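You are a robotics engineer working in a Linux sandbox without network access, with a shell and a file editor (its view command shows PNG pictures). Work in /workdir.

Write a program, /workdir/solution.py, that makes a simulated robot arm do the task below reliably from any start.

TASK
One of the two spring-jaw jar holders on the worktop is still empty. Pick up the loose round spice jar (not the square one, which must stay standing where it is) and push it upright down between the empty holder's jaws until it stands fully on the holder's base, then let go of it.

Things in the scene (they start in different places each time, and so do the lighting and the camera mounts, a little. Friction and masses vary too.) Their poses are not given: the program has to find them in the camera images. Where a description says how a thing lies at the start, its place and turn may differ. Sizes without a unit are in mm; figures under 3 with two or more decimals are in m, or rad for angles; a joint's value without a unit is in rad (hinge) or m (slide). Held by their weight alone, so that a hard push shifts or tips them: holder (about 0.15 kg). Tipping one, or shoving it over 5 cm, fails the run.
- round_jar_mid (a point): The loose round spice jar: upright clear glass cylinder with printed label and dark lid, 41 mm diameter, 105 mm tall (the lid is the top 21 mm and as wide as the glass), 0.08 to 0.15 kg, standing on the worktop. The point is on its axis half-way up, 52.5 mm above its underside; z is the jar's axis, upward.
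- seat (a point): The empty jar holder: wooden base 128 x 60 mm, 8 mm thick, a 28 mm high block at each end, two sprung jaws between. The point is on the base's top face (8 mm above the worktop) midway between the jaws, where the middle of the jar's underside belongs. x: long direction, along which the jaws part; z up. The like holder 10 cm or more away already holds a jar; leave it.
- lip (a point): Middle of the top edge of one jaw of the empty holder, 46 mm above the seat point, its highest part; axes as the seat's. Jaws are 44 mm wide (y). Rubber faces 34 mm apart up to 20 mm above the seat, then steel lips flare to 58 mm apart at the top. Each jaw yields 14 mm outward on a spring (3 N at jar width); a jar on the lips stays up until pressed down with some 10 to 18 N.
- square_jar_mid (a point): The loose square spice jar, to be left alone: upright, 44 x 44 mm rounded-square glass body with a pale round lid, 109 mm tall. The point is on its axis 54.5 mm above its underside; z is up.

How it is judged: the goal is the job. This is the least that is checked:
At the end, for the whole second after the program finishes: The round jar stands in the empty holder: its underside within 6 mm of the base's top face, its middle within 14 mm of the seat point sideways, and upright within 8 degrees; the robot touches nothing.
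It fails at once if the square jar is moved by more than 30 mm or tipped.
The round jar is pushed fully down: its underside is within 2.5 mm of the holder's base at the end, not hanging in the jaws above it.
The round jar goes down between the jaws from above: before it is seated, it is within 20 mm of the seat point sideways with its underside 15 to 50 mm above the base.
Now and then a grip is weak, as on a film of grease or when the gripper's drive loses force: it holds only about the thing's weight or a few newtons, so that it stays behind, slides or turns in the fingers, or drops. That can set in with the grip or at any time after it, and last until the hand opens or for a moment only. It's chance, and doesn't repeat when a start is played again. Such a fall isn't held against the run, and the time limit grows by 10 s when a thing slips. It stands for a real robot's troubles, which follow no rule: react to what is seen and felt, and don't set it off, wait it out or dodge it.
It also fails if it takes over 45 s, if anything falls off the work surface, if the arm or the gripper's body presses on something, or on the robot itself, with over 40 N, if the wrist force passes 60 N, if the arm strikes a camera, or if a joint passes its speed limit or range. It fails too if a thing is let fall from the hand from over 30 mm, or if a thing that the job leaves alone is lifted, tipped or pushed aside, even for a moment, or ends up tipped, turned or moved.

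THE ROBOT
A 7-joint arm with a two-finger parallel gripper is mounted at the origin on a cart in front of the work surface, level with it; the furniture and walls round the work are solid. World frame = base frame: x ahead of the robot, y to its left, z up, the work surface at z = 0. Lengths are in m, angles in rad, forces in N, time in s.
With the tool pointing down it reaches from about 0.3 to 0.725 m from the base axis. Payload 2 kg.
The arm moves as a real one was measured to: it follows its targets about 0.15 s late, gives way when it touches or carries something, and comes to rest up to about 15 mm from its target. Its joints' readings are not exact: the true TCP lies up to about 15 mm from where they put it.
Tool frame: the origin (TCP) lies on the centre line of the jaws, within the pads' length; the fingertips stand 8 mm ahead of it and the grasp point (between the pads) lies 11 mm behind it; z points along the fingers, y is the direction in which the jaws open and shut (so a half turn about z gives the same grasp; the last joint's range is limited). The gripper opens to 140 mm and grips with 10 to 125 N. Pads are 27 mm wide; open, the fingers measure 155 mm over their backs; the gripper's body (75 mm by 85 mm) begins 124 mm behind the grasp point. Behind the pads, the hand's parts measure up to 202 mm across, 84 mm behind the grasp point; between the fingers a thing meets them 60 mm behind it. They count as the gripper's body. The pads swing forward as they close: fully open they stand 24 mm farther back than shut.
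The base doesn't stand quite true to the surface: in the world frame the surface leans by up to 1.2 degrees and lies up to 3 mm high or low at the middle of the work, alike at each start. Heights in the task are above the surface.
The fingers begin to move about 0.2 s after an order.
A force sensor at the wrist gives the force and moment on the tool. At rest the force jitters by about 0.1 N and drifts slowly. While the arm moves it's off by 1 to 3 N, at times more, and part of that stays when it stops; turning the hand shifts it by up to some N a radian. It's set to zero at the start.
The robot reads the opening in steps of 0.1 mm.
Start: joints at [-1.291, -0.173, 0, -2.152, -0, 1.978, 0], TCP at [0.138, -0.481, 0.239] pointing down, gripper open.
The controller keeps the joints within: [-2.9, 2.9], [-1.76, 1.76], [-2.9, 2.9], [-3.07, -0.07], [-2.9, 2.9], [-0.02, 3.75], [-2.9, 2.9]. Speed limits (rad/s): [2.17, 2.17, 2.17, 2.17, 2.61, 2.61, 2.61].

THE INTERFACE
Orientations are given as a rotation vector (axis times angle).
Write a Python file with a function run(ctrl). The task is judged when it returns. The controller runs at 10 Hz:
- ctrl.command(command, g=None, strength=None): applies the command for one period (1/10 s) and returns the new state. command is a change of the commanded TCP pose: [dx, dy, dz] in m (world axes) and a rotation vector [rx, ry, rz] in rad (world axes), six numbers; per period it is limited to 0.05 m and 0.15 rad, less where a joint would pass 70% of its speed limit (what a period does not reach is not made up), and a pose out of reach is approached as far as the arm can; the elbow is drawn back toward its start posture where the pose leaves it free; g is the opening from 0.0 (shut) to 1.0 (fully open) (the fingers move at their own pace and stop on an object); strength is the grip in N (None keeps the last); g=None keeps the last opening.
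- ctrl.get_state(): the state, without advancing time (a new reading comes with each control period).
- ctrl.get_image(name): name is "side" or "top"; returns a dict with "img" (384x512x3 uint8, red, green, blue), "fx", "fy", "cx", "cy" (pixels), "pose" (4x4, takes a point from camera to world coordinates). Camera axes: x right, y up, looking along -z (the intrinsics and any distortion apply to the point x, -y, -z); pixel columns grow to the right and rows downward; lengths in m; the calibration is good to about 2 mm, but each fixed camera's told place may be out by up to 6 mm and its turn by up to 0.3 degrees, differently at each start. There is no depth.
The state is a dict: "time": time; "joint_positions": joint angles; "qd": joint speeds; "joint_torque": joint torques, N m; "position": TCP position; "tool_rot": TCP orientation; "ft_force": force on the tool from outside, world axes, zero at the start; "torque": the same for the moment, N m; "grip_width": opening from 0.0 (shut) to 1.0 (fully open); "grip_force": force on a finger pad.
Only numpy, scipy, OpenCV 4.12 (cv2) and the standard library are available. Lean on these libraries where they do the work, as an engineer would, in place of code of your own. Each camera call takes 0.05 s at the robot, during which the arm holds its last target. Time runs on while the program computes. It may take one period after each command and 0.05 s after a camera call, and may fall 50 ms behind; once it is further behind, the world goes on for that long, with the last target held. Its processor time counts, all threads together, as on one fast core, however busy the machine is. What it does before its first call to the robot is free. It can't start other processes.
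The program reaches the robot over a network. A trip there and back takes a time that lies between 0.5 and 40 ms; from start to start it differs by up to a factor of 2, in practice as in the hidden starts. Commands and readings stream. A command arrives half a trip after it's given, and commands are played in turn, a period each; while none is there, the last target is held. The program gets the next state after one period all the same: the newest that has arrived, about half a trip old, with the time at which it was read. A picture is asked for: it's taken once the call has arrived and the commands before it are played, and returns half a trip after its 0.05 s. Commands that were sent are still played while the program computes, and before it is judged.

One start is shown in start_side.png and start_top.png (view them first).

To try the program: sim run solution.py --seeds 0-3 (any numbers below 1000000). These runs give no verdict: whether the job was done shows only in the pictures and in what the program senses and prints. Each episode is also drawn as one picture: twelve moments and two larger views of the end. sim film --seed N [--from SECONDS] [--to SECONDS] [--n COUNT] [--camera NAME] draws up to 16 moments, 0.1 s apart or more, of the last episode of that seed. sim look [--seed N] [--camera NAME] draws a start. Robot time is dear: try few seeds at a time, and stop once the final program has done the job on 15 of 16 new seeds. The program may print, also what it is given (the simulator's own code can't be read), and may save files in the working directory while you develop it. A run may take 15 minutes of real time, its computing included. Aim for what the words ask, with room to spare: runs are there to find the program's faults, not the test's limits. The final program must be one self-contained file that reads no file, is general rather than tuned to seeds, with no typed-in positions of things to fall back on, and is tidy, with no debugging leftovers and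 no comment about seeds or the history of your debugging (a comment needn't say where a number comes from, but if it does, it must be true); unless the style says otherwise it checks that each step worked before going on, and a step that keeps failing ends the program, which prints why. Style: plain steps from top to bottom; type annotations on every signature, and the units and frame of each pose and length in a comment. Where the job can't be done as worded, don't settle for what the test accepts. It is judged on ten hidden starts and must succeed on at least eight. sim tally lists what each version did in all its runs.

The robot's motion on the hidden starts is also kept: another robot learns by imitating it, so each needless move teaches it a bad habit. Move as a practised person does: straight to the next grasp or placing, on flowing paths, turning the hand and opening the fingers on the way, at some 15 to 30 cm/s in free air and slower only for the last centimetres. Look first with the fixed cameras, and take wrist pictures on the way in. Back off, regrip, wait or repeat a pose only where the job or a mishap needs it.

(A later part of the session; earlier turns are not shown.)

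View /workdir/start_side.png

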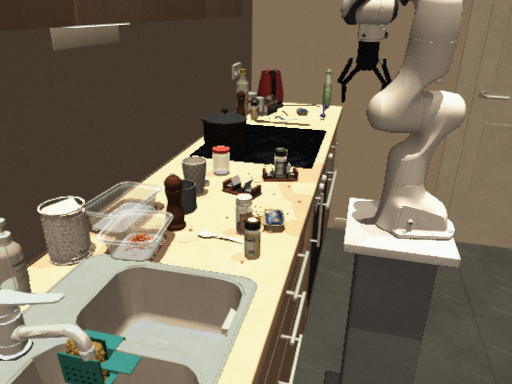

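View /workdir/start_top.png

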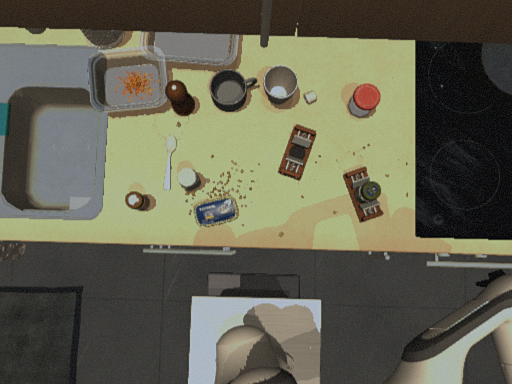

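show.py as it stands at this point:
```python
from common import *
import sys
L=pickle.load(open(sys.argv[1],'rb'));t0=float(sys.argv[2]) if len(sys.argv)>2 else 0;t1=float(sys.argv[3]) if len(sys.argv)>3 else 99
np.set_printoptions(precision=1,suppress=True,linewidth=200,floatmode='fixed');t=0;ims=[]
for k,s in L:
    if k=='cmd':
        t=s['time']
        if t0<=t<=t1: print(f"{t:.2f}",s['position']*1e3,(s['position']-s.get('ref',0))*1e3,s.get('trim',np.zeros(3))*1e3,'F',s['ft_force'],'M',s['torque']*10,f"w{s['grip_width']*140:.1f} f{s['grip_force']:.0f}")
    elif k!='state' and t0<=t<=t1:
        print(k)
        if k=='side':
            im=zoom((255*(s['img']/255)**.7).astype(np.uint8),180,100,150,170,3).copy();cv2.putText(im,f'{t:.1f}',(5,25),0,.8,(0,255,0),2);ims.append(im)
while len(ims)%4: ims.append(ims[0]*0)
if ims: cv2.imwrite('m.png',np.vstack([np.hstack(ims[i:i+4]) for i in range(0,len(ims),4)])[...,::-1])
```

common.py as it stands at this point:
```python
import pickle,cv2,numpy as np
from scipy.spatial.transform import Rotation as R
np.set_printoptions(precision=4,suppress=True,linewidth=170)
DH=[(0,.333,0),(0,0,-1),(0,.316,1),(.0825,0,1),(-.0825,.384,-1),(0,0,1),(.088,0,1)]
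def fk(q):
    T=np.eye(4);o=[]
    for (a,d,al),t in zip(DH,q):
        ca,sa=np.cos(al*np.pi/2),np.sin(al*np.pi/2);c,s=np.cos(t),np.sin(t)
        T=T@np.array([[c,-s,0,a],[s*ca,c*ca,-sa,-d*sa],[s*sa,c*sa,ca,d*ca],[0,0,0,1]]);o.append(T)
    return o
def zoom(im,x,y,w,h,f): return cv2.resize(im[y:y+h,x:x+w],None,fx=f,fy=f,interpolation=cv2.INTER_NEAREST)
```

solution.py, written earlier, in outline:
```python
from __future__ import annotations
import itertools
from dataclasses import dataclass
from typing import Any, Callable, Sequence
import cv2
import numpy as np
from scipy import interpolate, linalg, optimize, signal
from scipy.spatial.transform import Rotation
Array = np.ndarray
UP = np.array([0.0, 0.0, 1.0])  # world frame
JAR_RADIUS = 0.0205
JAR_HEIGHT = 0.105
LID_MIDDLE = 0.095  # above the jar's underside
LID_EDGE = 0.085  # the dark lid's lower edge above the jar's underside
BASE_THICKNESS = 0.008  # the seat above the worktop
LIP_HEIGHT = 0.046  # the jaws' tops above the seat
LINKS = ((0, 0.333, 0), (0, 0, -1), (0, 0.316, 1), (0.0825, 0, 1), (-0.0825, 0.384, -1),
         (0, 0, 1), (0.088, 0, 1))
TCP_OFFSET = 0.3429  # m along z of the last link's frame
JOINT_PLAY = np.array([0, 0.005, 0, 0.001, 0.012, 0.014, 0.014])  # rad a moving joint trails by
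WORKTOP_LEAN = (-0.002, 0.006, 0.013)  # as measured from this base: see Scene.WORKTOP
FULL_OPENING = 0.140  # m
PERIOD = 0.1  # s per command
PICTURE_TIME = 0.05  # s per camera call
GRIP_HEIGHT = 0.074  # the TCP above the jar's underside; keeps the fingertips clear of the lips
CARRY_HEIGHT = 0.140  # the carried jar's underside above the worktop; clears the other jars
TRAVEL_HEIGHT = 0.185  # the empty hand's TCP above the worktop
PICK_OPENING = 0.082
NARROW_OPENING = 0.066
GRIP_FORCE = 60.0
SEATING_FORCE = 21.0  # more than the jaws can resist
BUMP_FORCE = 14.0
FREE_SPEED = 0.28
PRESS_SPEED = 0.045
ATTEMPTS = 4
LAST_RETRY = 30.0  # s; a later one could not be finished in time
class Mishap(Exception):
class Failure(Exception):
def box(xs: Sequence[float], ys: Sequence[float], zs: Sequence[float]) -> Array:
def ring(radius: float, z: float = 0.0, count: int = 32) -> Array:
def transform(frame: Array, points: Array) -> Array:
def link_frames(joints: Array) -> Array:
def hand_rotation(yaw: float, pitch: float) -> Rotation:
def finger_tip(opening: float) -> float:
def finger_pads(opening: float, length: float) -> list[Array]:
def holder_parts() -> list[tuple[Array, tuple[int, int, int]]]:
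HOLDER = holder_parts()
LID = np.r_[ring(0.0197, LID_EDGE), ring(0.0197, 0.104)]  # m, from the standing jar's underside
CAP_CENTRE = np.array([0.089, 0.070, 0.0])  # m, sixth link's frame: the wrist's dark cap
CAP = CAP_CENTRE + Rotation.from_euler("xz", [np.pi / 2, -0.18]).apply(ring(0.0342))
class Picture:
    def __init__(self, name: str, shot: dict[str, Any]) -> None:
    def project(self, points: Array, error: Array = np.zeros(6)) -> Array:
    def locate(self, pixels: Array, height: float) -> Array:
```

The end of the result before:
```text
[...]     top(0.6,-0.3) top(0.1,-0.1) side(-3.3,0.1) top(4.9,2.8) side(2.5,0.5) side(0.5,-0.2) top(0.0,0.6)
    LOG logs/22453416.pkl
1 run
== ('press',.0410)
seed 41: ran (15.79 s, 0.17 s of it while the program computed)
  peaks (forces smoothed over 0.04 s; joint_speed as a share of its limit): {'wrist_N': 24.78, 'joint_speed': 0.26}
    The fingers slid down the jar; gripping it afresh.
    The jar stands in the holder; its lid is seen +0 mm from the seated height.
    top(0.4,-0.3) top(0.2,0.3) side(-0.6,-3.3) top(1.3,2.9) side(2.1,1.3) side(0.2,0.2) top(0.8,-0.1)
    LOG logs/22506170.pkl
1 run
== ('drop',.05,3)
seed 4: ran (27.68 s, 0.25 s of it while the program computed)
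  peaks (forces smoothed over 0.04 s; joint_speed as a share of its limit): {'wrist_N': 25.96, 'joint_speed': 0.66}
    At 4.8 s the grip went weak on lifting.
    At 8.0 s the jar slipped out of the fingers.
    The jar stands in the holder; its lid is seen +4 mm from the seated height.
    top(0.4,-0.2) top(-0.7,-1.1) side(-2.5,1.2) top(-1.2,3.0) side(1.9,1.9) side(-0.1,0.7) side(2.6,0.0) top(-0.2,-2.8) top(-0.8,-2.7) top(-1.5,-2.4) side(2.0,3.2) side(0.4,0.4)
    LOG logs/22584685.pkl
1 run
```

```bash
cd /workdir; python3 show.py logs/22453416.pkl 4.0 6 | cut -c1-140;  python3 show.py logs/22506170.pkl 7.6 12 | cut -c1-140; python3 show.py logs/22584685.pkl 4.3 9 | cut -c1-140; python3 -c "
from common import *
o=[]
for f in (22453416,22506170,22584685):
  L=pickle.load(open(f'logs/{f}.pkl','rb'));T=[s['img'] for k,s in L if k=='top'];S=[s['img'] for k,s in L if k=='side']
  z=lambda im:cv2.resize(im[110:240,220:420],None,fx=3.4,fy=3.4,interpolation=cv2.INTER_CUBIC)
  o.append(np.hstack([z(T[0]),z(T[-1]),cv2.resize(S[-1][130:260,180:330],None,fx=3.4,fy=3.4,interpolation=cv2.INTER_CUBIC)]))
cv2.imwrite('m.png',np.vstack(o)[...,::-1])"; ls -t pics | head -3
```

View /workdir/m.png

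```text
4.09 [381.1 257.5  99.0] [-1.7 -6.1 10.1] [ 3.1  5.8 -0.1] F [ 0.0  0.9 -1.3] M [ 1.4 -0.2  0.0] w82.0 f0
4.19 [382.6 260.2  93.1] [-1.5 -4.2 11.4] [ 2.9  6.6 -0.2] F [ 0.2 -0.5 -0.4] M [ 1.0 -0.6 -0.0] w82.0 f0
4.29 [383.9 262.1  87.2] [-0.7 -2.6  7.7] [ 2.7  7.1 -0.4] F [ 0.3 -0.1  0.3] M [ 0.9 -0.6  0.1] w82.0 f0
4.39 [384.0 264.0  81.7] [-1.0 -1.0  2.1] [ 2.8  7.3 -0.8] F [ 0.6 -0.5  0.3] M [ 1.0 -0.5 -0.0] w82.0 f0
4.49 [384.1 265.8  79.0] [-1.0  0.8 -0.6] [ 3.0  7.0 -0.6] F [-0.0  0.3  0.4] M [ 0.9 -0.5  0.0] w82.0 f0
4.59 [384.6 267.0  78.7] [-0.4  2.0 -0.9] [ 3.1  6.4 -0.4] F [ 0.1 -0.3 -0.1] M [ 0.8 -0.8 -0.0] w82.0 f0
4.69 [385.1 267.5  79.3] [ 0.1  2.4 -0.3] [ 3.1  5.6 -0.3] F [ 0.0 -0.0 -0.0] M [ 0.8 -0.7  0.1] w59.7 f0
4.79 [385.8 267.6  80.0] [0.8 2.6 0.4] [ 2.8  4.9 -0.4] F [ 0.5 -0.2  0.2] M [ 0.3 -1.6  0.2] w39.3 f30
4.89 [386.2 267.6  80.3] [1.2 2.6 0.7] [ 2.5  4.1 -0.6] F [ 0.2 -0.0 -1.0] M [ 0.4 -0.6  0.0] w37.9 f65
4.99 [386.4 267.3  80.2] [ 1.4  2.3 -2.9] [ 2.1  3.4 -0.7] F [-0.0 -0.0 -1.1] M [ 0.4 -0.6 -0.0] w37.9 f65
5.09 [386.6 267.4  80.6] [  1.5   2.4 -13.0] [ 1.6  2.7 -0.7] F [ 0.1  0.0 -1.0] M [ 0.6 -0.8  0.0] w37.9 f65
5.19 [387.1 267.8  82.4] [  2.1   2.8 -28.6] [ 1.0  1.8 -0.5] F [-0.6 -0.2 -2.3] M [ 0.5 -0.3  0.1] w37.9 f65
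5.29 [389.3 267.4  91.6] [  4.3   2.4 -39.4] [-0.3  1.1 -0.3] F [-1.0 -0.2 -2.3] M [ 0.6 -0.7  0.1] w37.9 f65
5.39 [392.3 266.7 110.3] [  7.4   1.7 -40.8] [-2.5  0.6 -0.1] F [-0.4  0.0 -1.2] M [ 0.6 -1.3  0.1] w37.9 f65
5.49 [393.2 265.8 133.9] [  8.4   1.0 -37.3] [-5.0  0.4  0.0] F [ 2.2 -0.5 -2.5] M [ 0.7 -1.4  0.0] w37.9 f65
5.59 [391.1 264.4 157.6] [  5.4  15.4 -40.7] [-6.8  0.8  0.3] F [ 0.3  1.3 -0.3] M [ 2.5 -0.6 -0.0] w37.9 f65
side
5.74 [387.8 250.5 191.7] [  0.8  23.7 -16.4] [-7.5  0.7  0.1] F [-0.6  1.3  1.5] M [ 2.2 -0.9  0.0] w37.9 f65
5.84 [386.3 233.6 204.9] [-2.2 32.6 -7.6] [-7.4  0.7 -0.1] F [-0.5  2.4  0.4] M [2.7 0.0 0.1] w37.9 f65
5.94 [385.5 210.7 210.4] [-4.8 37.2 -3.4] [-6.7  0.8  0.0] F [-0.5  1.8  0.4] M [ 1.6 -0.5 -0.2] w37.9 f65
7.68 [ 463.3 -262.0  122.9] [-1.3  0.5  8.7] [3.5 1.0 2.0] F [ 0.3 -0.6  2.1] M [-0.2 -0.7 -0.0] w41.1 f1
7.78 [ 463.9 -262.3  120.0] [-0.8  0.2 10.3] [3.7 0.9 2.0] F [0.4 0.3 2.5] M [-0.8  0.1 -0.1] w41.1 f1
7.88 [ 464.4 -262.8  116.9] [-0.3 -0.2 11.7] [3.8 1.0 2.0] F [ 0.3 -0.6  2.7] M [-0.8 -0.1 -0.0] w41.1 f1
7.98 [ 465.0 -263.1  112.9] [ 0.4 -0.5 12.2] [3.6 1.2 2.0] F [-0.2  0.1  3.2] M [-0.8  0.1  0.1] w41.1 f2
8.08 [ 465.1 -263.0  108.1] [ 0.4 -0.4 11.9] [3.5 1.3 2.0] F [-0.0 -0.3  3.4] M [-0.5 -0.1  0.1] w41.1 f2
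8.18 [ 464.7 -262.8  103.1] [ 0.0 -0.2 11.4] [3.5 1.4 2.0] F [-0.5 -0.2  2.5] M [-0.5  0.8 -0.1] w41.1 f1
8.28 [ 464.1 -262.7   98.0] [-0.6 -0.1 10.8] [3.7 1.4 2.0] F [ 0.1 -1.1  2.8] M [-0.9  1.2 -0.1] w41.1 f1
8.38 [ 463.9 -262.7   93.5] [-0.9 -0.1 10.8] [3.9 1.5 2.0] F [-0.6 -0.7  2.7] M [-1.0  1.6 -0.0] w41.1 f1
8.48 [ 463.7 -262.7   89.3] [-1.1 -0.0 11.1] [4.2 1.5 2.0] F [-1.2 -0.1  2.9] M [-1.0  1.8 -0.0] w41.1 f1
8.58 [ 463.6 -262.6   85.0] [-1.2  0.0 11.3] [4.6 1.5 2.0] F [-1.0  0.5  2.6] M [-1.1  2.2 -0.0] w41.1 f1
8.68 [ 463.6 -262.6   80.4] [-1.2  0.1 11.2] [4.9 1.5 2.0] F [-0.3 -0.6  2.6] M [-1.3  2.8 -0.0] w41.1 f1
8.78 [ 463.7 -262.6   75.8] [-1.2  0.1 11.1] [5.3 1.4 2.0] F [-0.7 -1.3  3.4] M [-1.3  3.2  0.1] w41.1 f1
8.88 [ 463.8 -262.6   71.2] [-1.2  0.1 11.0] [5.6 1.4 2.0] F [-1.2 -0.4  2.4] M [-1.3  3.4  0.0] w41.1 f1
8.98 [ 463.8 -262.6   66.5] [-1.1  0.1 10.8] [5.9 1.4 2.0] F [-1.1 -0.6  2.4] M [-1.4  3.5 -0.1] w41.1 f1
9.08 [ 463.9 -262.6   61.9] [-0.5  0.0  0.8] [5.9 1.4 2.0] F [-1.2 -0.8  1.7] M [-1.4  3.6  0.0] w41.1 f1
9.18 [ 463.9 -262.6   60.1] [ 0.1 -0.0 -6.4] [5.9 1.4 2.0] F [-1.5 -0.2  0.6] M [-0.4  4.2 -0.0] w41.1 f1
side
9.33 [ 465.7 -262.9   61.3] [ 1.9 -0.3 -5.2] [5.4 1.5 2.5] F [-0.3 -0.6 -1.5] M [-0.1  0.7 -0.0] w41.1 f1
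9.43 [ 466.7 -263.2   62.0] [  2.4  -0.5 -14.5] [4.5 1.7 3.2] F [-1.0 -0.5 -1.9] M [ 0.3  1.2 -0.0] w41.1 f1
9.53 [ 469.7 -264.7   66.6] [  4.9  -2.0 -19.9] [2.8 2.3 3.6] F [-0.6 -0.0 -2.2] M [-0.1 -0.7 -0.0] w49.9 f0
9.63 [ 472.1 -266.1   78.1] [  7.1  -3.4 -13.5] [0.5 3.3 4.0] F [ 0.9 -0.6  0.6] M [-0.4 -0.3 -0.0] w50.0 f0
9.73 [ 471.6 -266.0   90.2] [ 6.6 -3.3 -1.4] [-1.5  4.3  3.8] F [0.8 0.2 0.5] M [-0.0 -0.3 -0.0] w50.0 f0
9.83 [ 469.0 -264.9   96.2] [ 4.0 -2.1  4.6] [-2.7  5.0  2.4] F [ 0.0 -0.5 -0.4] M [-0.2 -0.4  0.1] w39.3 f34
9.93 [ 465.9 -263.3   94.8] [ 0.9 -0.5  3.3] [-3.0  5.1  1.4] F [ 0.6 -0.2 -1.0] M [-0.9 -3.7 -0.1] w37.8 f66
10.03 [ 464.7 -262.9   93.9] [-0.1 -0.2  6.8] [-2.8  5.1  1.4] F [ 0.7 -1.1  1.8] M [-1.6 -3.9 -0.0] w37.8 f66
10.13 [ 464.0 -262.6   93.3] [-0.8  0.1 10.8] [-2.6  5.1  1.4] F [ 1.4 -1.6  3.4] M [-3.8 -5.9  0.1] w37.8 f66
10.23 [ 462.0 -261.4   91.5] [-2.8  1.3 13.4] [-1.7  4.7  1.4] F [ 1.4 -1.1  2.7] M [-3.2 -7.0  0.0] w37.8 f66
10.33 [ 459.4 -259.6   88.9] [-5.4  3.1 15.4] [-0.1  3.8  1.4] F [ 1.3 -1.2  2.8] M [-2.7 -6.2 -0.0] w37.8 f66
10.43 [ 458.7 -259.1   87.5] [-6.2  3.6 18.5] [1.7 2.7 1.4] F [-1.0 -0.2 10.7] M [ 1.0  0.2 -0.1] w37.8 f67
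10.53 [ 458.7 -259.2   87.5] [-6.2  3.5 22.9] [3.5 1.7 1.4] F [-1.5  0.1 13.1] M [ 1.9  3.1 -0.1] w37.8 f67
10.63 [ 458.7 -259.4   87.4] [-6.1  3.3 27.3] [5.4 0.7 1.4] F [-2.7  0.6 17.7] M [ 4.6  7.3 -0.1] w37.8 f67
10.73 [ 458.7 -259.6   87.3] [-6.1  3.2 31.7] [ 7.2 -0.3  1.4] F [-3.8  1.1 22.6] M [ 6.7 12.2 -0.2] w37.8 f68
10.83 [ 459.0 -259.8   87.3] [-2.8  1.3 15.9] [ 7.2 -0.3  1.4] F [-4.0  1.4 22.0] M [ 8.7 13.6 -0.2] w37.8 f68
10.93 [ 459.6 -259.8   87.7] [ 0.9 -0.2  0.4] [ 7.2 -0.3  1.4] F [-1.3  0.5  7.9] M [ 3.7  3.3 -0.3] w37.8 f66
11.03 [ 460.3 -259.6   88.1] [ 1.5 -0.1  0.8] [ 7.2 -0.3  1.4] F [ 0.4 -0.6 -0.7] M [-0.5 -2.4 -0.1] w37.8 f66
11.13 [ 460.6 -259.8   88.3] [ 1.8 -0.3  1.1] [ 7.2 -0.3  1.4] F [ 0.1 -0.2  0.2] M [-0.1 -0.5  0.0] w60.1 f0
11.23 [ 460.9 -260.3   88.7] [ 2.1 -0.7 -2.1] [ 6.6 -0.1  1.0] F [-0.2 -0.4  0.0] M [-0.1 -0.5 -0.1] w66.0 f0
11.33 [ 461.9 -260.9   89.6] [  3.2  -1.4 -11.6] [5.6 0.4 0.9] F [-0.3 -1.0 -0.4] M [-0.0  0.0 -0.1] w66.0 f0
11.43 [ 465.1 -262.7   93.7] [  6.4  -3.2 -25.0] [3.7 1.3 1.0] F [ 0.0 -1.2 -2.0] M [-0.2 -0.5  0.0] w66.0 f0
11.53 [ 467.4 -264.0  104.8] [  8.6  -4.4 -33.7] [1.1 2.7 1.1] F [ 0.5  0.1 -1.3] M [-0.2 -0.3  0.1] w66.0 f0
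11.63 [ 468.0 -264.3  124.1] [  9.3  -4.7 -29.0] [-1.7  4.1  1.2] F [-0.0 -0.5 -1.4] M [-0.4 -0.8  0.0] w66.0 f0
11.73 [ 466.1 -263.1  145.6] [  7.4  -3.5 -15.1] [-3.9  5.1  1.2] F [-0.3  0.5  0.9] M [-0.3 -0.7  0.0] w66.0 f0
11.83 [ 461.9 -260.6  160.8] [ 3.1 -1.0 -1.5] [-4.8  5.4  0.6] F [-0.9  0.5  1.6] M [ 0.2  0.2 -0.0] w66.0 f0
11.93 [ 458.2 -258.5  167.0] [-0.6  1.1  4.7] [-4.6  5.1 -1.0] F [-0.9 -0.1  1.2] M [ 0.1  0.1 -0.0] w66.0 f0
side
4.30 [516.6 114.1  76.3] [ 0.1  0.5 -2.4] [4.0 1.2 0.8] F [ 0.2 -0.0 -0.4] M [ 0.2 -1.2 -0.0] w82.0 f0
4.40 [516.8 113.8  75.8] [ 0.2  0.2 -2.8] [3.9 1.2 1.6] F [0.2 0.1 0.2] M [ 0.4 -1.1 -0.0] w59.7 f0
4.50 [517.7 113.4  76.1] [ 1.1 -0.2 -2.6] [3.6 1.2 2.4] F [ 2.0  0.9 -0.0] M [ 2.1 -4.6 -0.4] w39.4 f30
4.60 [518.2 113.0  76.2] [ 1.6 -0.5 -2.4] [3.1 1.4 3.1] F [-0.1  0.3 -1.2] M [ 0.6 -0.9 -0.1] w38.2 f66
4.70 [518.5 112.9  76.3] [ 1.9 -0.7 -6.0] [2.5 1.6 3.8] F [ 0.4  0.2 -0.3] M [ 1.4 -1.0  0.0] w38.2 f66
4.80 [519.0 112.6  77.4] [  2.5  -1.0 -15.3] [1.8 1.9 4.1] F [ 0.2 -0.4 -1.2] M [ 0.3 -0.7  0.1] w40.3 f9
4.90 [521.4 113.4  83.1] [ 3.6  0.3 -2.0] [1.8 1.9 4.1] F [ 1.0  0.3 -1.1] M [ 0.6 -1.0 -0.1] w40.4 f7
5.00 [523.0 113.6  89.1] [ 6.4  0.1 10.8] [0.0 1.8 4.0] F [0.8 0.5 1.1] M [ 0.7 -2.0  0.0] w40.3 f6
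5.10 [519.7 113.1  87.0] [ 3.1 -0.5  8.4] [-0.6  1.8  2.9] F [0.9 1.1 0.6] M [ 1.1 -2.4 -0.1] w40.4 f7
5.20 [514.7 112.2  83.1] [-1.9 -1.4  4.4] [-0.0  2.3  1.5] F [ 0.1 -0.0  0.0] M [ 0.7 -1.4  0.0] w40.4 f7
5.30 [512.7 111.9  81.5] [-3.9 -1.7  2.8] [-0.0  2.3  1.5] F [0.4 0.3 0.8] M [ 0.9 -2.1  0.0] w40.4 f7
5.40 [512.5 111.8  81.2] [-4.1 -1.8  2.5] [-0.0  2.3  1.5] F [0.6 0.4 0.8] M [ 1.1 -2.3 -0.0] w40.4 f7
5.50 [511.9 111.6  80.6] [-4.6 -1.9  2.0] [-0.0  2.3  1.5] F [0.3 0.0 0.3] M [ 0.4 -0.8 -0.1] w62.7 f0
side
5.65 [511.5 111.6  80.2] [-1.7 -0.9  1.6] [1.3 2.8 1.1] F [ 0.6  0.2 -0.2] M [ 0.5 -1.1 -0.1] w66.0 f0
5.75 [511.5 111.9  80.0] [1.8 0.6 1.4] [2.0 3.0 0.7] F [0.4 0.3 0.2] M [ 0.7 -0.8 -0.1] w66.0 f0
5.85 [512.2 112.4  79.3] [2.5 1.0 0.7] [1.8 2.9 0.4] F [-0.1  0.1  0.2] M [ 0.4 -1.0 -0.1] w81.7 f0
5.95 [512.6 112.5  78.5] [ 2.9  1.1 -0.1] [0.9 2.6 0.5] F [-0.2 -0.1 -0.1] M [ 0.3 -0.7  0.0] w82.0 f0
6.05 [512.8 112.4  78.1] [ 3.1  1.0 -0.6] [-0.0  2.2  0.6] F [ 0.5  0.2 -0.1] M [ 0.3 -0.8 -0.0] w82.0 f0
6.15 [512.6 112.4  77.8] [ 2.9  1.0 -0.8] [-0.9  2.0  0.9] F [ 0.5  0.3 -0.4] M [ 0.5 -0.8  0.0] w82.0 f0
6.25 [512.0 112.1  77.8] [ 2.2  0.7 -0.8] [-1.5  1.7  1.1] F [ 0.2 -0.0 -0.0] M [ 0.4 -0.9 -0.1] w59.7 f0
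6.35 [511.5 111.8  78.4] [ 1.8  0.4 -0.2] [-2.1  1.6  1.2] F [ 0.6 -0.1 -0.3] M [ 1.0 -3.2 -0.0] w39.3 f30
6.45 [510.6 111.5  78.9] [0.8 0.1 0.3] [-2.3  1.6  1.1] F [ 0.3 -0.0 -1.0] M [ 0.4 -0.8  0.0] w38.1 f65
6.55 [509.4 111.2  78.5] [-0.3 -0.2 -3.7] [-2.2  1.6  1.1] F [ 0.4 -0.1 -0.7] M [ 0.1 -0.6  0.0] w38.1 f66
6.65 [508.6 111.0  78.8] [ -1.1  -0.4 -13.8] [-1.9  1.8  1.3] F [ 0.0 -0.1 -1.4] M [ 0.3 -0.2 -0.0] w38.1 f66
6.75 [510.1 111.1  82.5] [  0.4  -0.3 -27.5] [-2.0  1.8  1.5] F [-0.2  0.4 -2.4] M [ 0.6 -0.9 -0.0] w38.1 f66
6.85 [511.9 110.9  94.1] [  2.1  -0.6 -36.0] [-2.6  2.0  1.6] F [-0.1  0.5 -3.3] M [ 0.1 -0.4 -0.1] w38.1 f66
6.95 [513.5 110.6 114.4] [  3.9  -0.9 -35.8] [-3.8  2.3  1.7] F [ 1.5  1.3 -0.3] M [ 0.2 -0.6 -0.0] w38.1 f66
7.05 [513.8 110.5 138.6] [  4.3  -0.9 -31.6] [-5.0  2.5  1.7] F [ 0.8  0.2 -0.2] M [ 0.3 -0.7  0.0] w38.1 f66
7.15 [512.0 110.3 161.7] [  5.7  12.9 -36.1] [-5.8  2.7  1.7] F [ 0.6  0.0 -1.3] M [ 1.8 -0.4  0.1] w38.1 f66
side
7.31 [507.0  98.7 195.9] [  5.5  22.4 -12.2] [-6.1  2.0  0.8] F [2.4 0.9 2.3] M [ 1.4 -1.1 -0.1] w38.1 f66
7.41 [501.7  84.7 207.1] [ 5.7 33.2 -5.8] [-5.6  1.7 -0.1] F [ 0.4  1.7 -0.5] M [ 2.4 -0.1  0.1] w38.1 f66
7.51 [496.0  62.9 211.6] [ 6.0 38.1 -2.7] [-4.9  1.5 -0.4] F [0.3 1.0 0.6] M [ 2.3 -0.7 -0.1] w38.1 f66
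7.61 [491.0  35.0 212.0] [ 6.9 37.8 -2.3] [-4.5  1.5  0.1] F [0.3 0.7 0.8] M [ 0.6 -0.5 -0.0] w38.1 f66
7.71 [486.7   6.0 211.8] [ 8.6 36.4 -2.4] [-4.7  1.5  0.9] F [ 2.1 -0.3  1.2] M [-0.3 -1.0 -0.1] w42.4 f0
7.81 [482.3 -21.7 213.1] [10.2 36.4 -1.1] [-5.4  1.7  1.2] F [ 1.7 -0.5 -0.9] M [-0.2 -1.1 -0.1] w42.4 f0
7.91 [476.8 -49.5 214.6] [10.6 36.3  0.5] [-6.2  1.9  1.1] F [0.9 2.0 0.3] M [-0.2 -0.9 -0.0] w42.4 f0
8.01 [469.9 -77.3 215.6] [ 9.7 36.2  1.4] [-6.7  2.1  0.7] F [0.1 1.1 0.4] M [-0.2 -0.8 -0.0] w20.1 f0
8.11 [ 462.1 -104.0  215.7] [-2.9 -8.7  0.9] [-6.7  2.1  0.7] F [-1.2 -3.6 -0.6] M [-4.8  0.6 -0.1] w0.3 f0
8.21 [ 458.9 -111.9  215.6] [-11.0 -34.6   0.0] [-6.7  2.1  0.7] F [-0.6 -5.0 -0.3] M [-5.6  1.2 -0.6] w0.0 f0
8.31 [462.5 -95.5 215.9] [ -7.4 -18.2   0.4] [-6.7  2.1  0.7] F [1.9 0.3 0.6] M [-0.6 -1.1  0.1] w0.0 f0
8.41 [465.9 -77.1 216.2] [-3.9  0.1  0.6] [-6.7  2.1  0.7] F [-1.0  3.3 -0.0] M [ 4.5 -1.2  0.1] w22.3 f0
8.51 [466.5 -73.9 216.2] [-3.4  3.4  0.6] [-6.7  2.1  0.7] F [-0.3  1.1 -0.3] M [ 1.3 -0.8  0.0] w47.3 f0
8.61 [466.0 -76.9 216.2] [-3.9  0.3  0.6] [-6.7  2.1  0.7] F [ 0.0 -0.7 -0.2] M [-0.2 -0.5  0.0] w65.8 f0
8.71 [465.7 -78.8 216.2] [-4.2 -1.5 -2.9] [-5.4  2.6  0.5] F [ 0.2 -0.2  0.2] M [-0.3 -0.6 -0.0] w66.0 f0
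8.81 [465.7 -78.9 216.4] [ -3.7  -1.1 -13.0] [-4.2  3.1  0.6] F [ 0.2 -0.3 -0.5] M [ 0.0 -0.8 -0.0] w66.0 f0
8.91 [465.4 -79.0 220.1] [  6.3  11.3 -15.1] [-2.9  3.5  1.9] F [ 1.0  1.5 -0.7] M [ 1.0 -1.2  0.0] w66.0 f0
film_23_4.png
film_22_41.png
film_21_40.png
```

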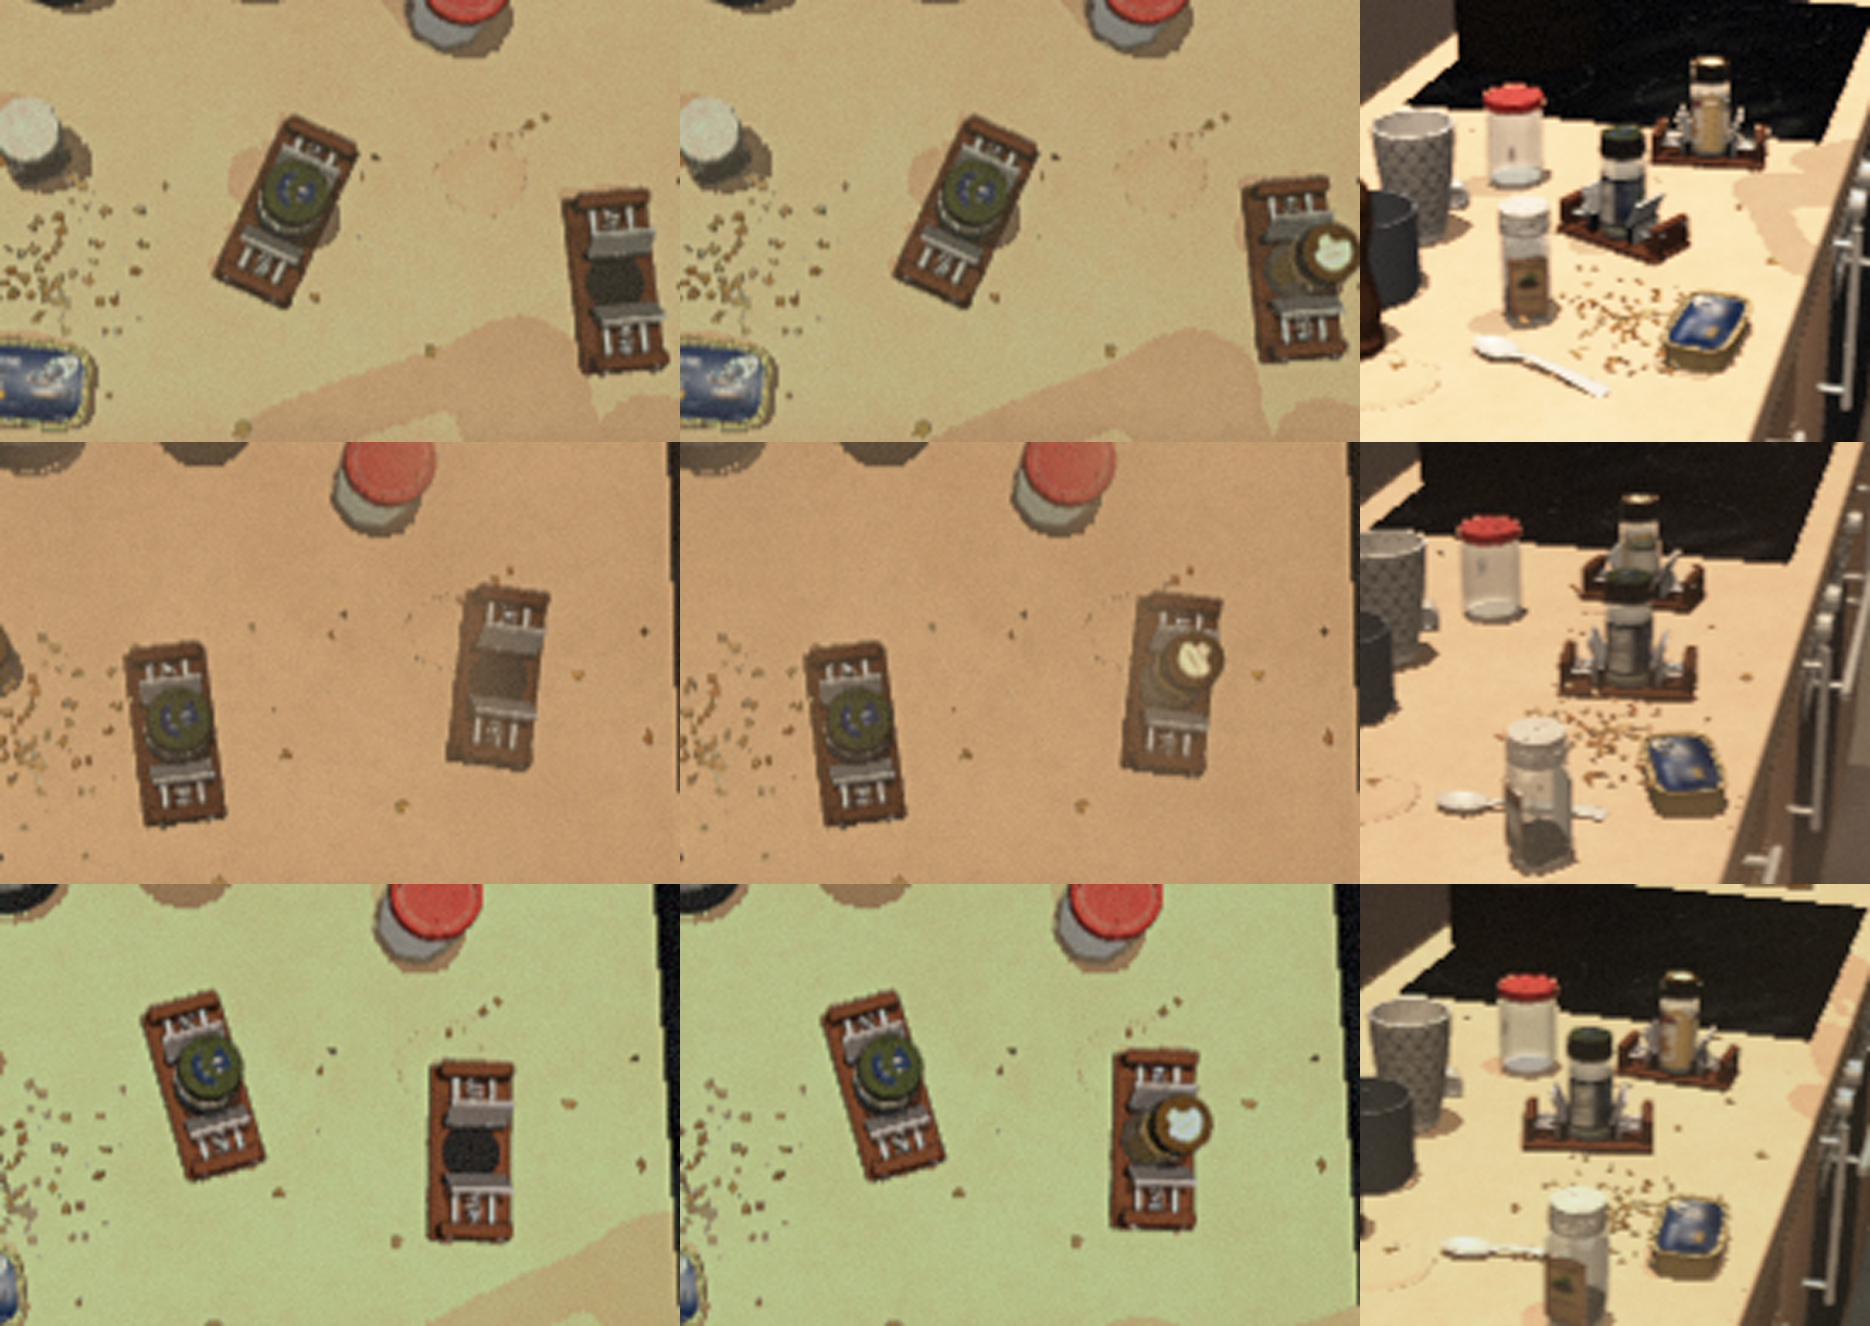

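```bash
cd /workdir; python3 show.py logs/22453416.pkl 7.0 11.5 | cut -c1-140; cat > t7.py <<'E'
from solution import *
import pickle,glob,sys
np.set_printoptions(precision=1,suppress=True)
o=[]
for f in sys.argv[1:]:
    L=pickle.load(open(f,'rb'));sc=Scene();sc.mean=L[0][1]['x'];seat=sc.seat(sc.mean)
    T=[Picture(k,s) for k,s in L if k=='top']
    S=[s for k,s in L if k=='cmd'];sp=interpolate.CubicHermiteSpline([s['time'] for s in S],[s['joint_positions'] for s in S],[s['qd'] for s in S])
    row=[]
    for i,(k,im) in enumerate(L):
        nxt=[s for kk,s in L[i:] if kk=='cmd']
        if k!='side' : continue
        p=Picture(k,im);t=nxt[0]['time']-.15 if nxt else S[-1]['time'];tool=sc.frames(sc.mean,sp(t))[6]
        if i>4 and nxt and nxt[0]['grip_force']<5 and t<5.5: continue
        c=p.project(seat+.09*UP,sc.error(p)) if (i<4 or np.linalg.norm((tool[:3,3]-seat)[:2])<.06 or t>9) else p.project(tool[:3,3],sc.error(p))
        c=np.int32(c)-[28,45];z=cv2.resize(np.uint8(255*(im['img']/255)**.7)[c[1]:c[1]+90,c[0]:c[0]+56],None,fx=7,fy=7,interpolation=cv2.INTER_CUBIC)
        P=lambda x:np.int32((p.project(x,sc.error(p))-c+.5)*7)
        cv2.polylines(z,[P(np.array([seat,seat+.105*UP]))],False,(0,255,0));cv2.polylines(z,[P(transform(tool,np.array([[0,0,-.05],[0,0,.074]])))],False,(255,0,255));row.append(z)
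    o.append(np.hstack((row+[row[0]*0]*5)[:5]))
cv2.imwrite('m.png',np.vstack(o)[...,::-1])
E
python3 t7.py logs/22453416.pkl logs/21791171.pkl logs/21794033.pkl
```

View /workdir/m.png

```text
7.04 [400.0 -97.1 216.2] [-12.6  42.7   2.2] [6.8 2.0 3.0] F [-0.4 -0.9 -1.0] M [ 0.1  0.6 -0.0] w37.9 f65
7.14 [ 405.6 -124.3  217.6] [-8.8 44.0  3.6] [8.6 2.1 1.9] F [-1.3 -2.0 -0.9] M [ 0.0 -0.1  0.0] w37.9 f65
7.24 [ 412.1 -152.0  217.7] [-4.1 44.8  3.7] [9.0 2.1 0.8] F [-0.9 -0.1 -0.8] M [ 0.0 -0.3  0.1] w37.9 f65
7.34 [ 417.4 -180.5  216.5] [-0.6 44.7  2.5] [8.3 2.1 0.0] F [-0.0  0.4 -1.0] M [ 0.1 -0.4 -0.0] w37.9 f65
7.44 [ 420.5 -210.0  214.8] [ 0.8 43.2  1.4] [ 7.3  2.0 -0.2] F [-0.2 -0.2 -0.8] M [ 0.3 -0.4 -0.1] w37.9 f65
7.54 [ 421.5 -240.0  213.3] [ 0.2 38.8  2.6] [ 6.5  1.9 -0.1] F [ 0.7 -0.1 -0.4] M [ 0.0 -0.7  0.0] w37.9 f65
7.64 [ 421.3 -267.6  211.3] [-2.0 42.6 11.5] [6.3 1.9 0.0] F [ 0.9  0.1 -2.0] M [-0.1  0.0 -0.0] w37.9 f65
side
7.79 [ 422.2 -303.1  202.0] [-1.6 18.3 16.3] [ 6.4  2.3 -0.3] F [-0.6 -1.9 -0.5] M [-3.4  0.2 -0.2] w37.9 f65
7.89 [ 423.2 -315.3  190.6] [-0.6  7.4 20.1] [ 6.6  1.9 -0.1] F [-0.6 -1.0  0.7] M [-2.0 -0.6  0.0] w37.9 f65
7.99 [ 424.5 -319.2  175.0] [ 0.8  3.8 25.9] [ 6.4  1.0 -0.0] F [ 0.9 -1.1 -0.0] M [-0.9 -0.5  0.0] w37.9 f65
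top
8.14 [ 426.4 -319.4  148.6] [2.6 3.7 6.7] [ 5.6 -0.0  0.3] F [ 0.0 -0.9 -2.3] M [ 0.3 -1.1 -0.0] w37.9 f65
8.24 [ 426.8 -320.3  138.3] [ 1.9  3.3 -0.8] [ 4.8 -0.9  0.3] F [ 0.6  0.3 -2.4] M [ 0.2 -1.3  0.0] w37.9 f65
8.34 [ 427.2 -322.4  135.4] [ 2.2  1.2 -0.1] [ 4.0 -1.3  0.3] F [ 0.3  0.1 -1.6] M [-0.1 -1.2 -0.0] w37.9 f65
8.44 [ 427.0 -324.4  135.0] [ 1.9 -0.7  4.0] [ 3.4 -1.0  0.3] F [-0.1  0.1 -1.0] M [-0.6 -1.2 -0.0] w37.9 f65
8.54 [ 425.9 -325.0  132.8] [ 0.9 -1.3  6.4] [ 3.1 -0.6  0.3] F [ 0.4 -0.4 -0.6] M [-0.3 -0.8  0.1] w37.9 f65
8.64 [ 424.8 -324.3  128.6] [-0.2 -0.5  6.7] [ 3.2 -0.5  0.3] F [ 0.1 -0.3 -1.0] M [-0.3 -0.7 -0.0] w37.9 f65
8.74 [ 424.2 -323.4  123.7] [-0.8  0.4  6.2] [ 3.4 -0.6  0.3] F [-0.9  0.3 -0.3] M [-0.4  1.6  0.1] w37.9 f65
8.84 [ 423.5 -323.0  118.8] [-1.6  0.9  5.9] [ 3.9 -0.8  0.3] F [-0.4 -0.1 -0.7] M [-0.3  1.2  0.1] w37.9 f65
8.94 [ 423.4 -323.1  114.4] [-1.7  0.8  5.9] [ 4.4 -1.1  0.3] F [-0.4  0.1  0.2] M [-0.2  1.2  0.1] w37.9 f65
9.04 [ 423.8 -323.3  110.1] [-1.4  0.6  6.1] [ 4.8 -1.2  0.3] F [ 0.0 -0.0 -0.3] M [-0.3  1.2  0.0] w37.9 f65
9.14 [ 424.7 -323.8  106.2] [-0.5  0.2  6.8] [ 4.9 -1.2  0.3] F [-0.5  0.7  0.8] M [0.3 1.5 0.0] w37.9 f65
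9.24 [ 425.5 -324.2  103.4] [ 0.2 -0.3  8.5] [ 4.9 -1.2  0.3] F [-1.4 -0.7  2.8] M [0.2 2.9 0.1] w37.9 f65
9.34 [ 425.6 -324.5  100.1] [ 0.3 -0.6  9.6] [ 4.7 -1.0  0.3] F [-1.4 -0.3  2.3] M [-0.9  2.8  0.0] w37.9 f65
9.44 [ 425.6 -324.5   95.4] [ 0.3 -0.6  9.5] [ 4.6 -0.8  0.3] F [-0.9 -0.4  1.9] M [-0.2  2.2  0.2] w37.9 f65
9.54 [ 425.7 -324.5   90.7] [ 0.3 -0.5  9.2] [ 4.5 -0.6  0.3] F [-1.0  0.0  2.3] M [-0.2  2.0  0.1] w37.9 f65
9.64 [ 425.7 -324.4   86.1] [ 0.3 -0.4  9.2] [ 4.4 -0.5  0.3] F [-1.1 -0.1  2.5] M [-0.2  1.8  0.1] w37.9 f65
9.74 [ 425.8 -324.4   82.1] [ 0.4 -0.4  9.7] [ 4.3 -0.3  0.3] F [-5.0  2.5 20.2] M [ 8.7 20.6 -0.2] w37.9 f67
9.84 [ 426.1 -324.5   82.1] [ 0.6 -0.4 14.1] [ 4.1 -0.2  0.3] F [-2.9  0.9 12.6] M [5.1 9.5 0.1] w37.9 f66
9.94 [ 426.0 -324.5   82.0] [ 0.6 -0.4 18.5] [ 3.9 -0.1  0.3] F [-3.9  1.5 16.9] M [ 5.6 13.5  0.2] w37.9 f67
10.04 [ 426.0 -324.5   81.9] [ 0.5 -0.4 22.9] [3.7 0.1 0.3] F [-4.5  1.9 21.9] M [ 7.4 17.5  0.1] w37.9 f67
10.14 [ 426.0 -324.5   81.8] [ 0.3 -0.2 11.4] [3.7 0.1 0.3] F [-5.0  2.4 25.0] M [ 8.8 19.2  0.1] w38.1 f68
10.24 [ 426.2 -324.5   82.1] [ 0.2 -0.0  0.2] [3.7 0.1 0.3] F [-3.3  1.2 13.9] M [ 3.3 12.6 -0.0] w37.9 f67
10.34 [ 426.4 -324.7   82.3] [ 0.4 -0.2  0.4] [3.7 0.1 0.3] F [-1.8 -0.2  5.2] M [-0.3  6.9  0.1] w37.9 f66
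10.44 [ 426.8 -323.8   81.9] [0.8 0.7 0.0] [3.7 0.1 0.3] F [-0.0  0.8  0.4] M [-0.0 -0.4 -0.1] w60.4 f0
10.54 [ 427.5 -323.0   81.9] [ 1.5  1.6 -3.6] [ 3.3 -0.4  0.3] F [-0.1 -0.0 -0.0] M [ 0.1 -0.9  0.0] w66.0 f0
10.64 [ 427.7 -322.9   82.0] [  1.8   1.6 -13.9] [ 2.7 -0.9  0.5] F [ 0.0  0.1 -1.0] M [ 0.4 -0.1  0.1] w66.0 f0
10.74 [ 429.9 -325.0   85.8] [  4.0  -0.5 -27.5] [ 1.6 -0.7  0.7] F [ 0.3  0.2 -1.6] M [-0.2 -0.4  0.0] w66.0 f0
10.84 [ 432.9 -327.4   98.3] [  7.0  -2.9 -34.8] [-0.5  0.2  0.8] F [ 0.3  0.1 -2.3] M [-0.3 -0.5 -0.0] w66.0 f0
10.94 [ 434.4 -328.5  118.7] [  8.4  -4.0 -29.1] [-3.1  1.3  0.9] F [ 1.0 -0.9 -0.4] M [-0.5 -0.6  0.1] w66.0 f0
11.04 [ 433.1 -327.6  140.4] [  7.2  -3.1 -14.9] [-5.2  2.3  0.9] F [-0.1 -0.9  1.0] M [-0.4 -0.7  0.0] w66.0 f0
11.14 [ 429.4 -325.3  155.2] [ 3.4 -0.8 -1.7] [-6.2  2.5  0.3] F [ 0.3 -0.1  1.7] M [0.2 0.2 0.0] w66.0 f0
11.24 [ 425.8 -323.5  161.0] [-0.2  1.0  4.1] [-6.2  2.2 -1.1] F [-0.4 -0.0  1.1] M [0.0 0.1 0.0] w66.0 f0
side
11.39 [ 422.2 -321.9  158.6] [-2.4  1.1 -5.8] [ 0.7 -0.3  0.6] F [ 0.3  0.3 -0.0] M [-0.0  0.1  0.0] w66.0 f0
11.49 [ 420.2 -320.7  158.1] [ -4.4   2.3 -16.8] [ 2.0 -1.0  1.1] F [-0.7 -0.2 -0.5] M [-0.0  0.2  0.0] w66.0 f0
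```

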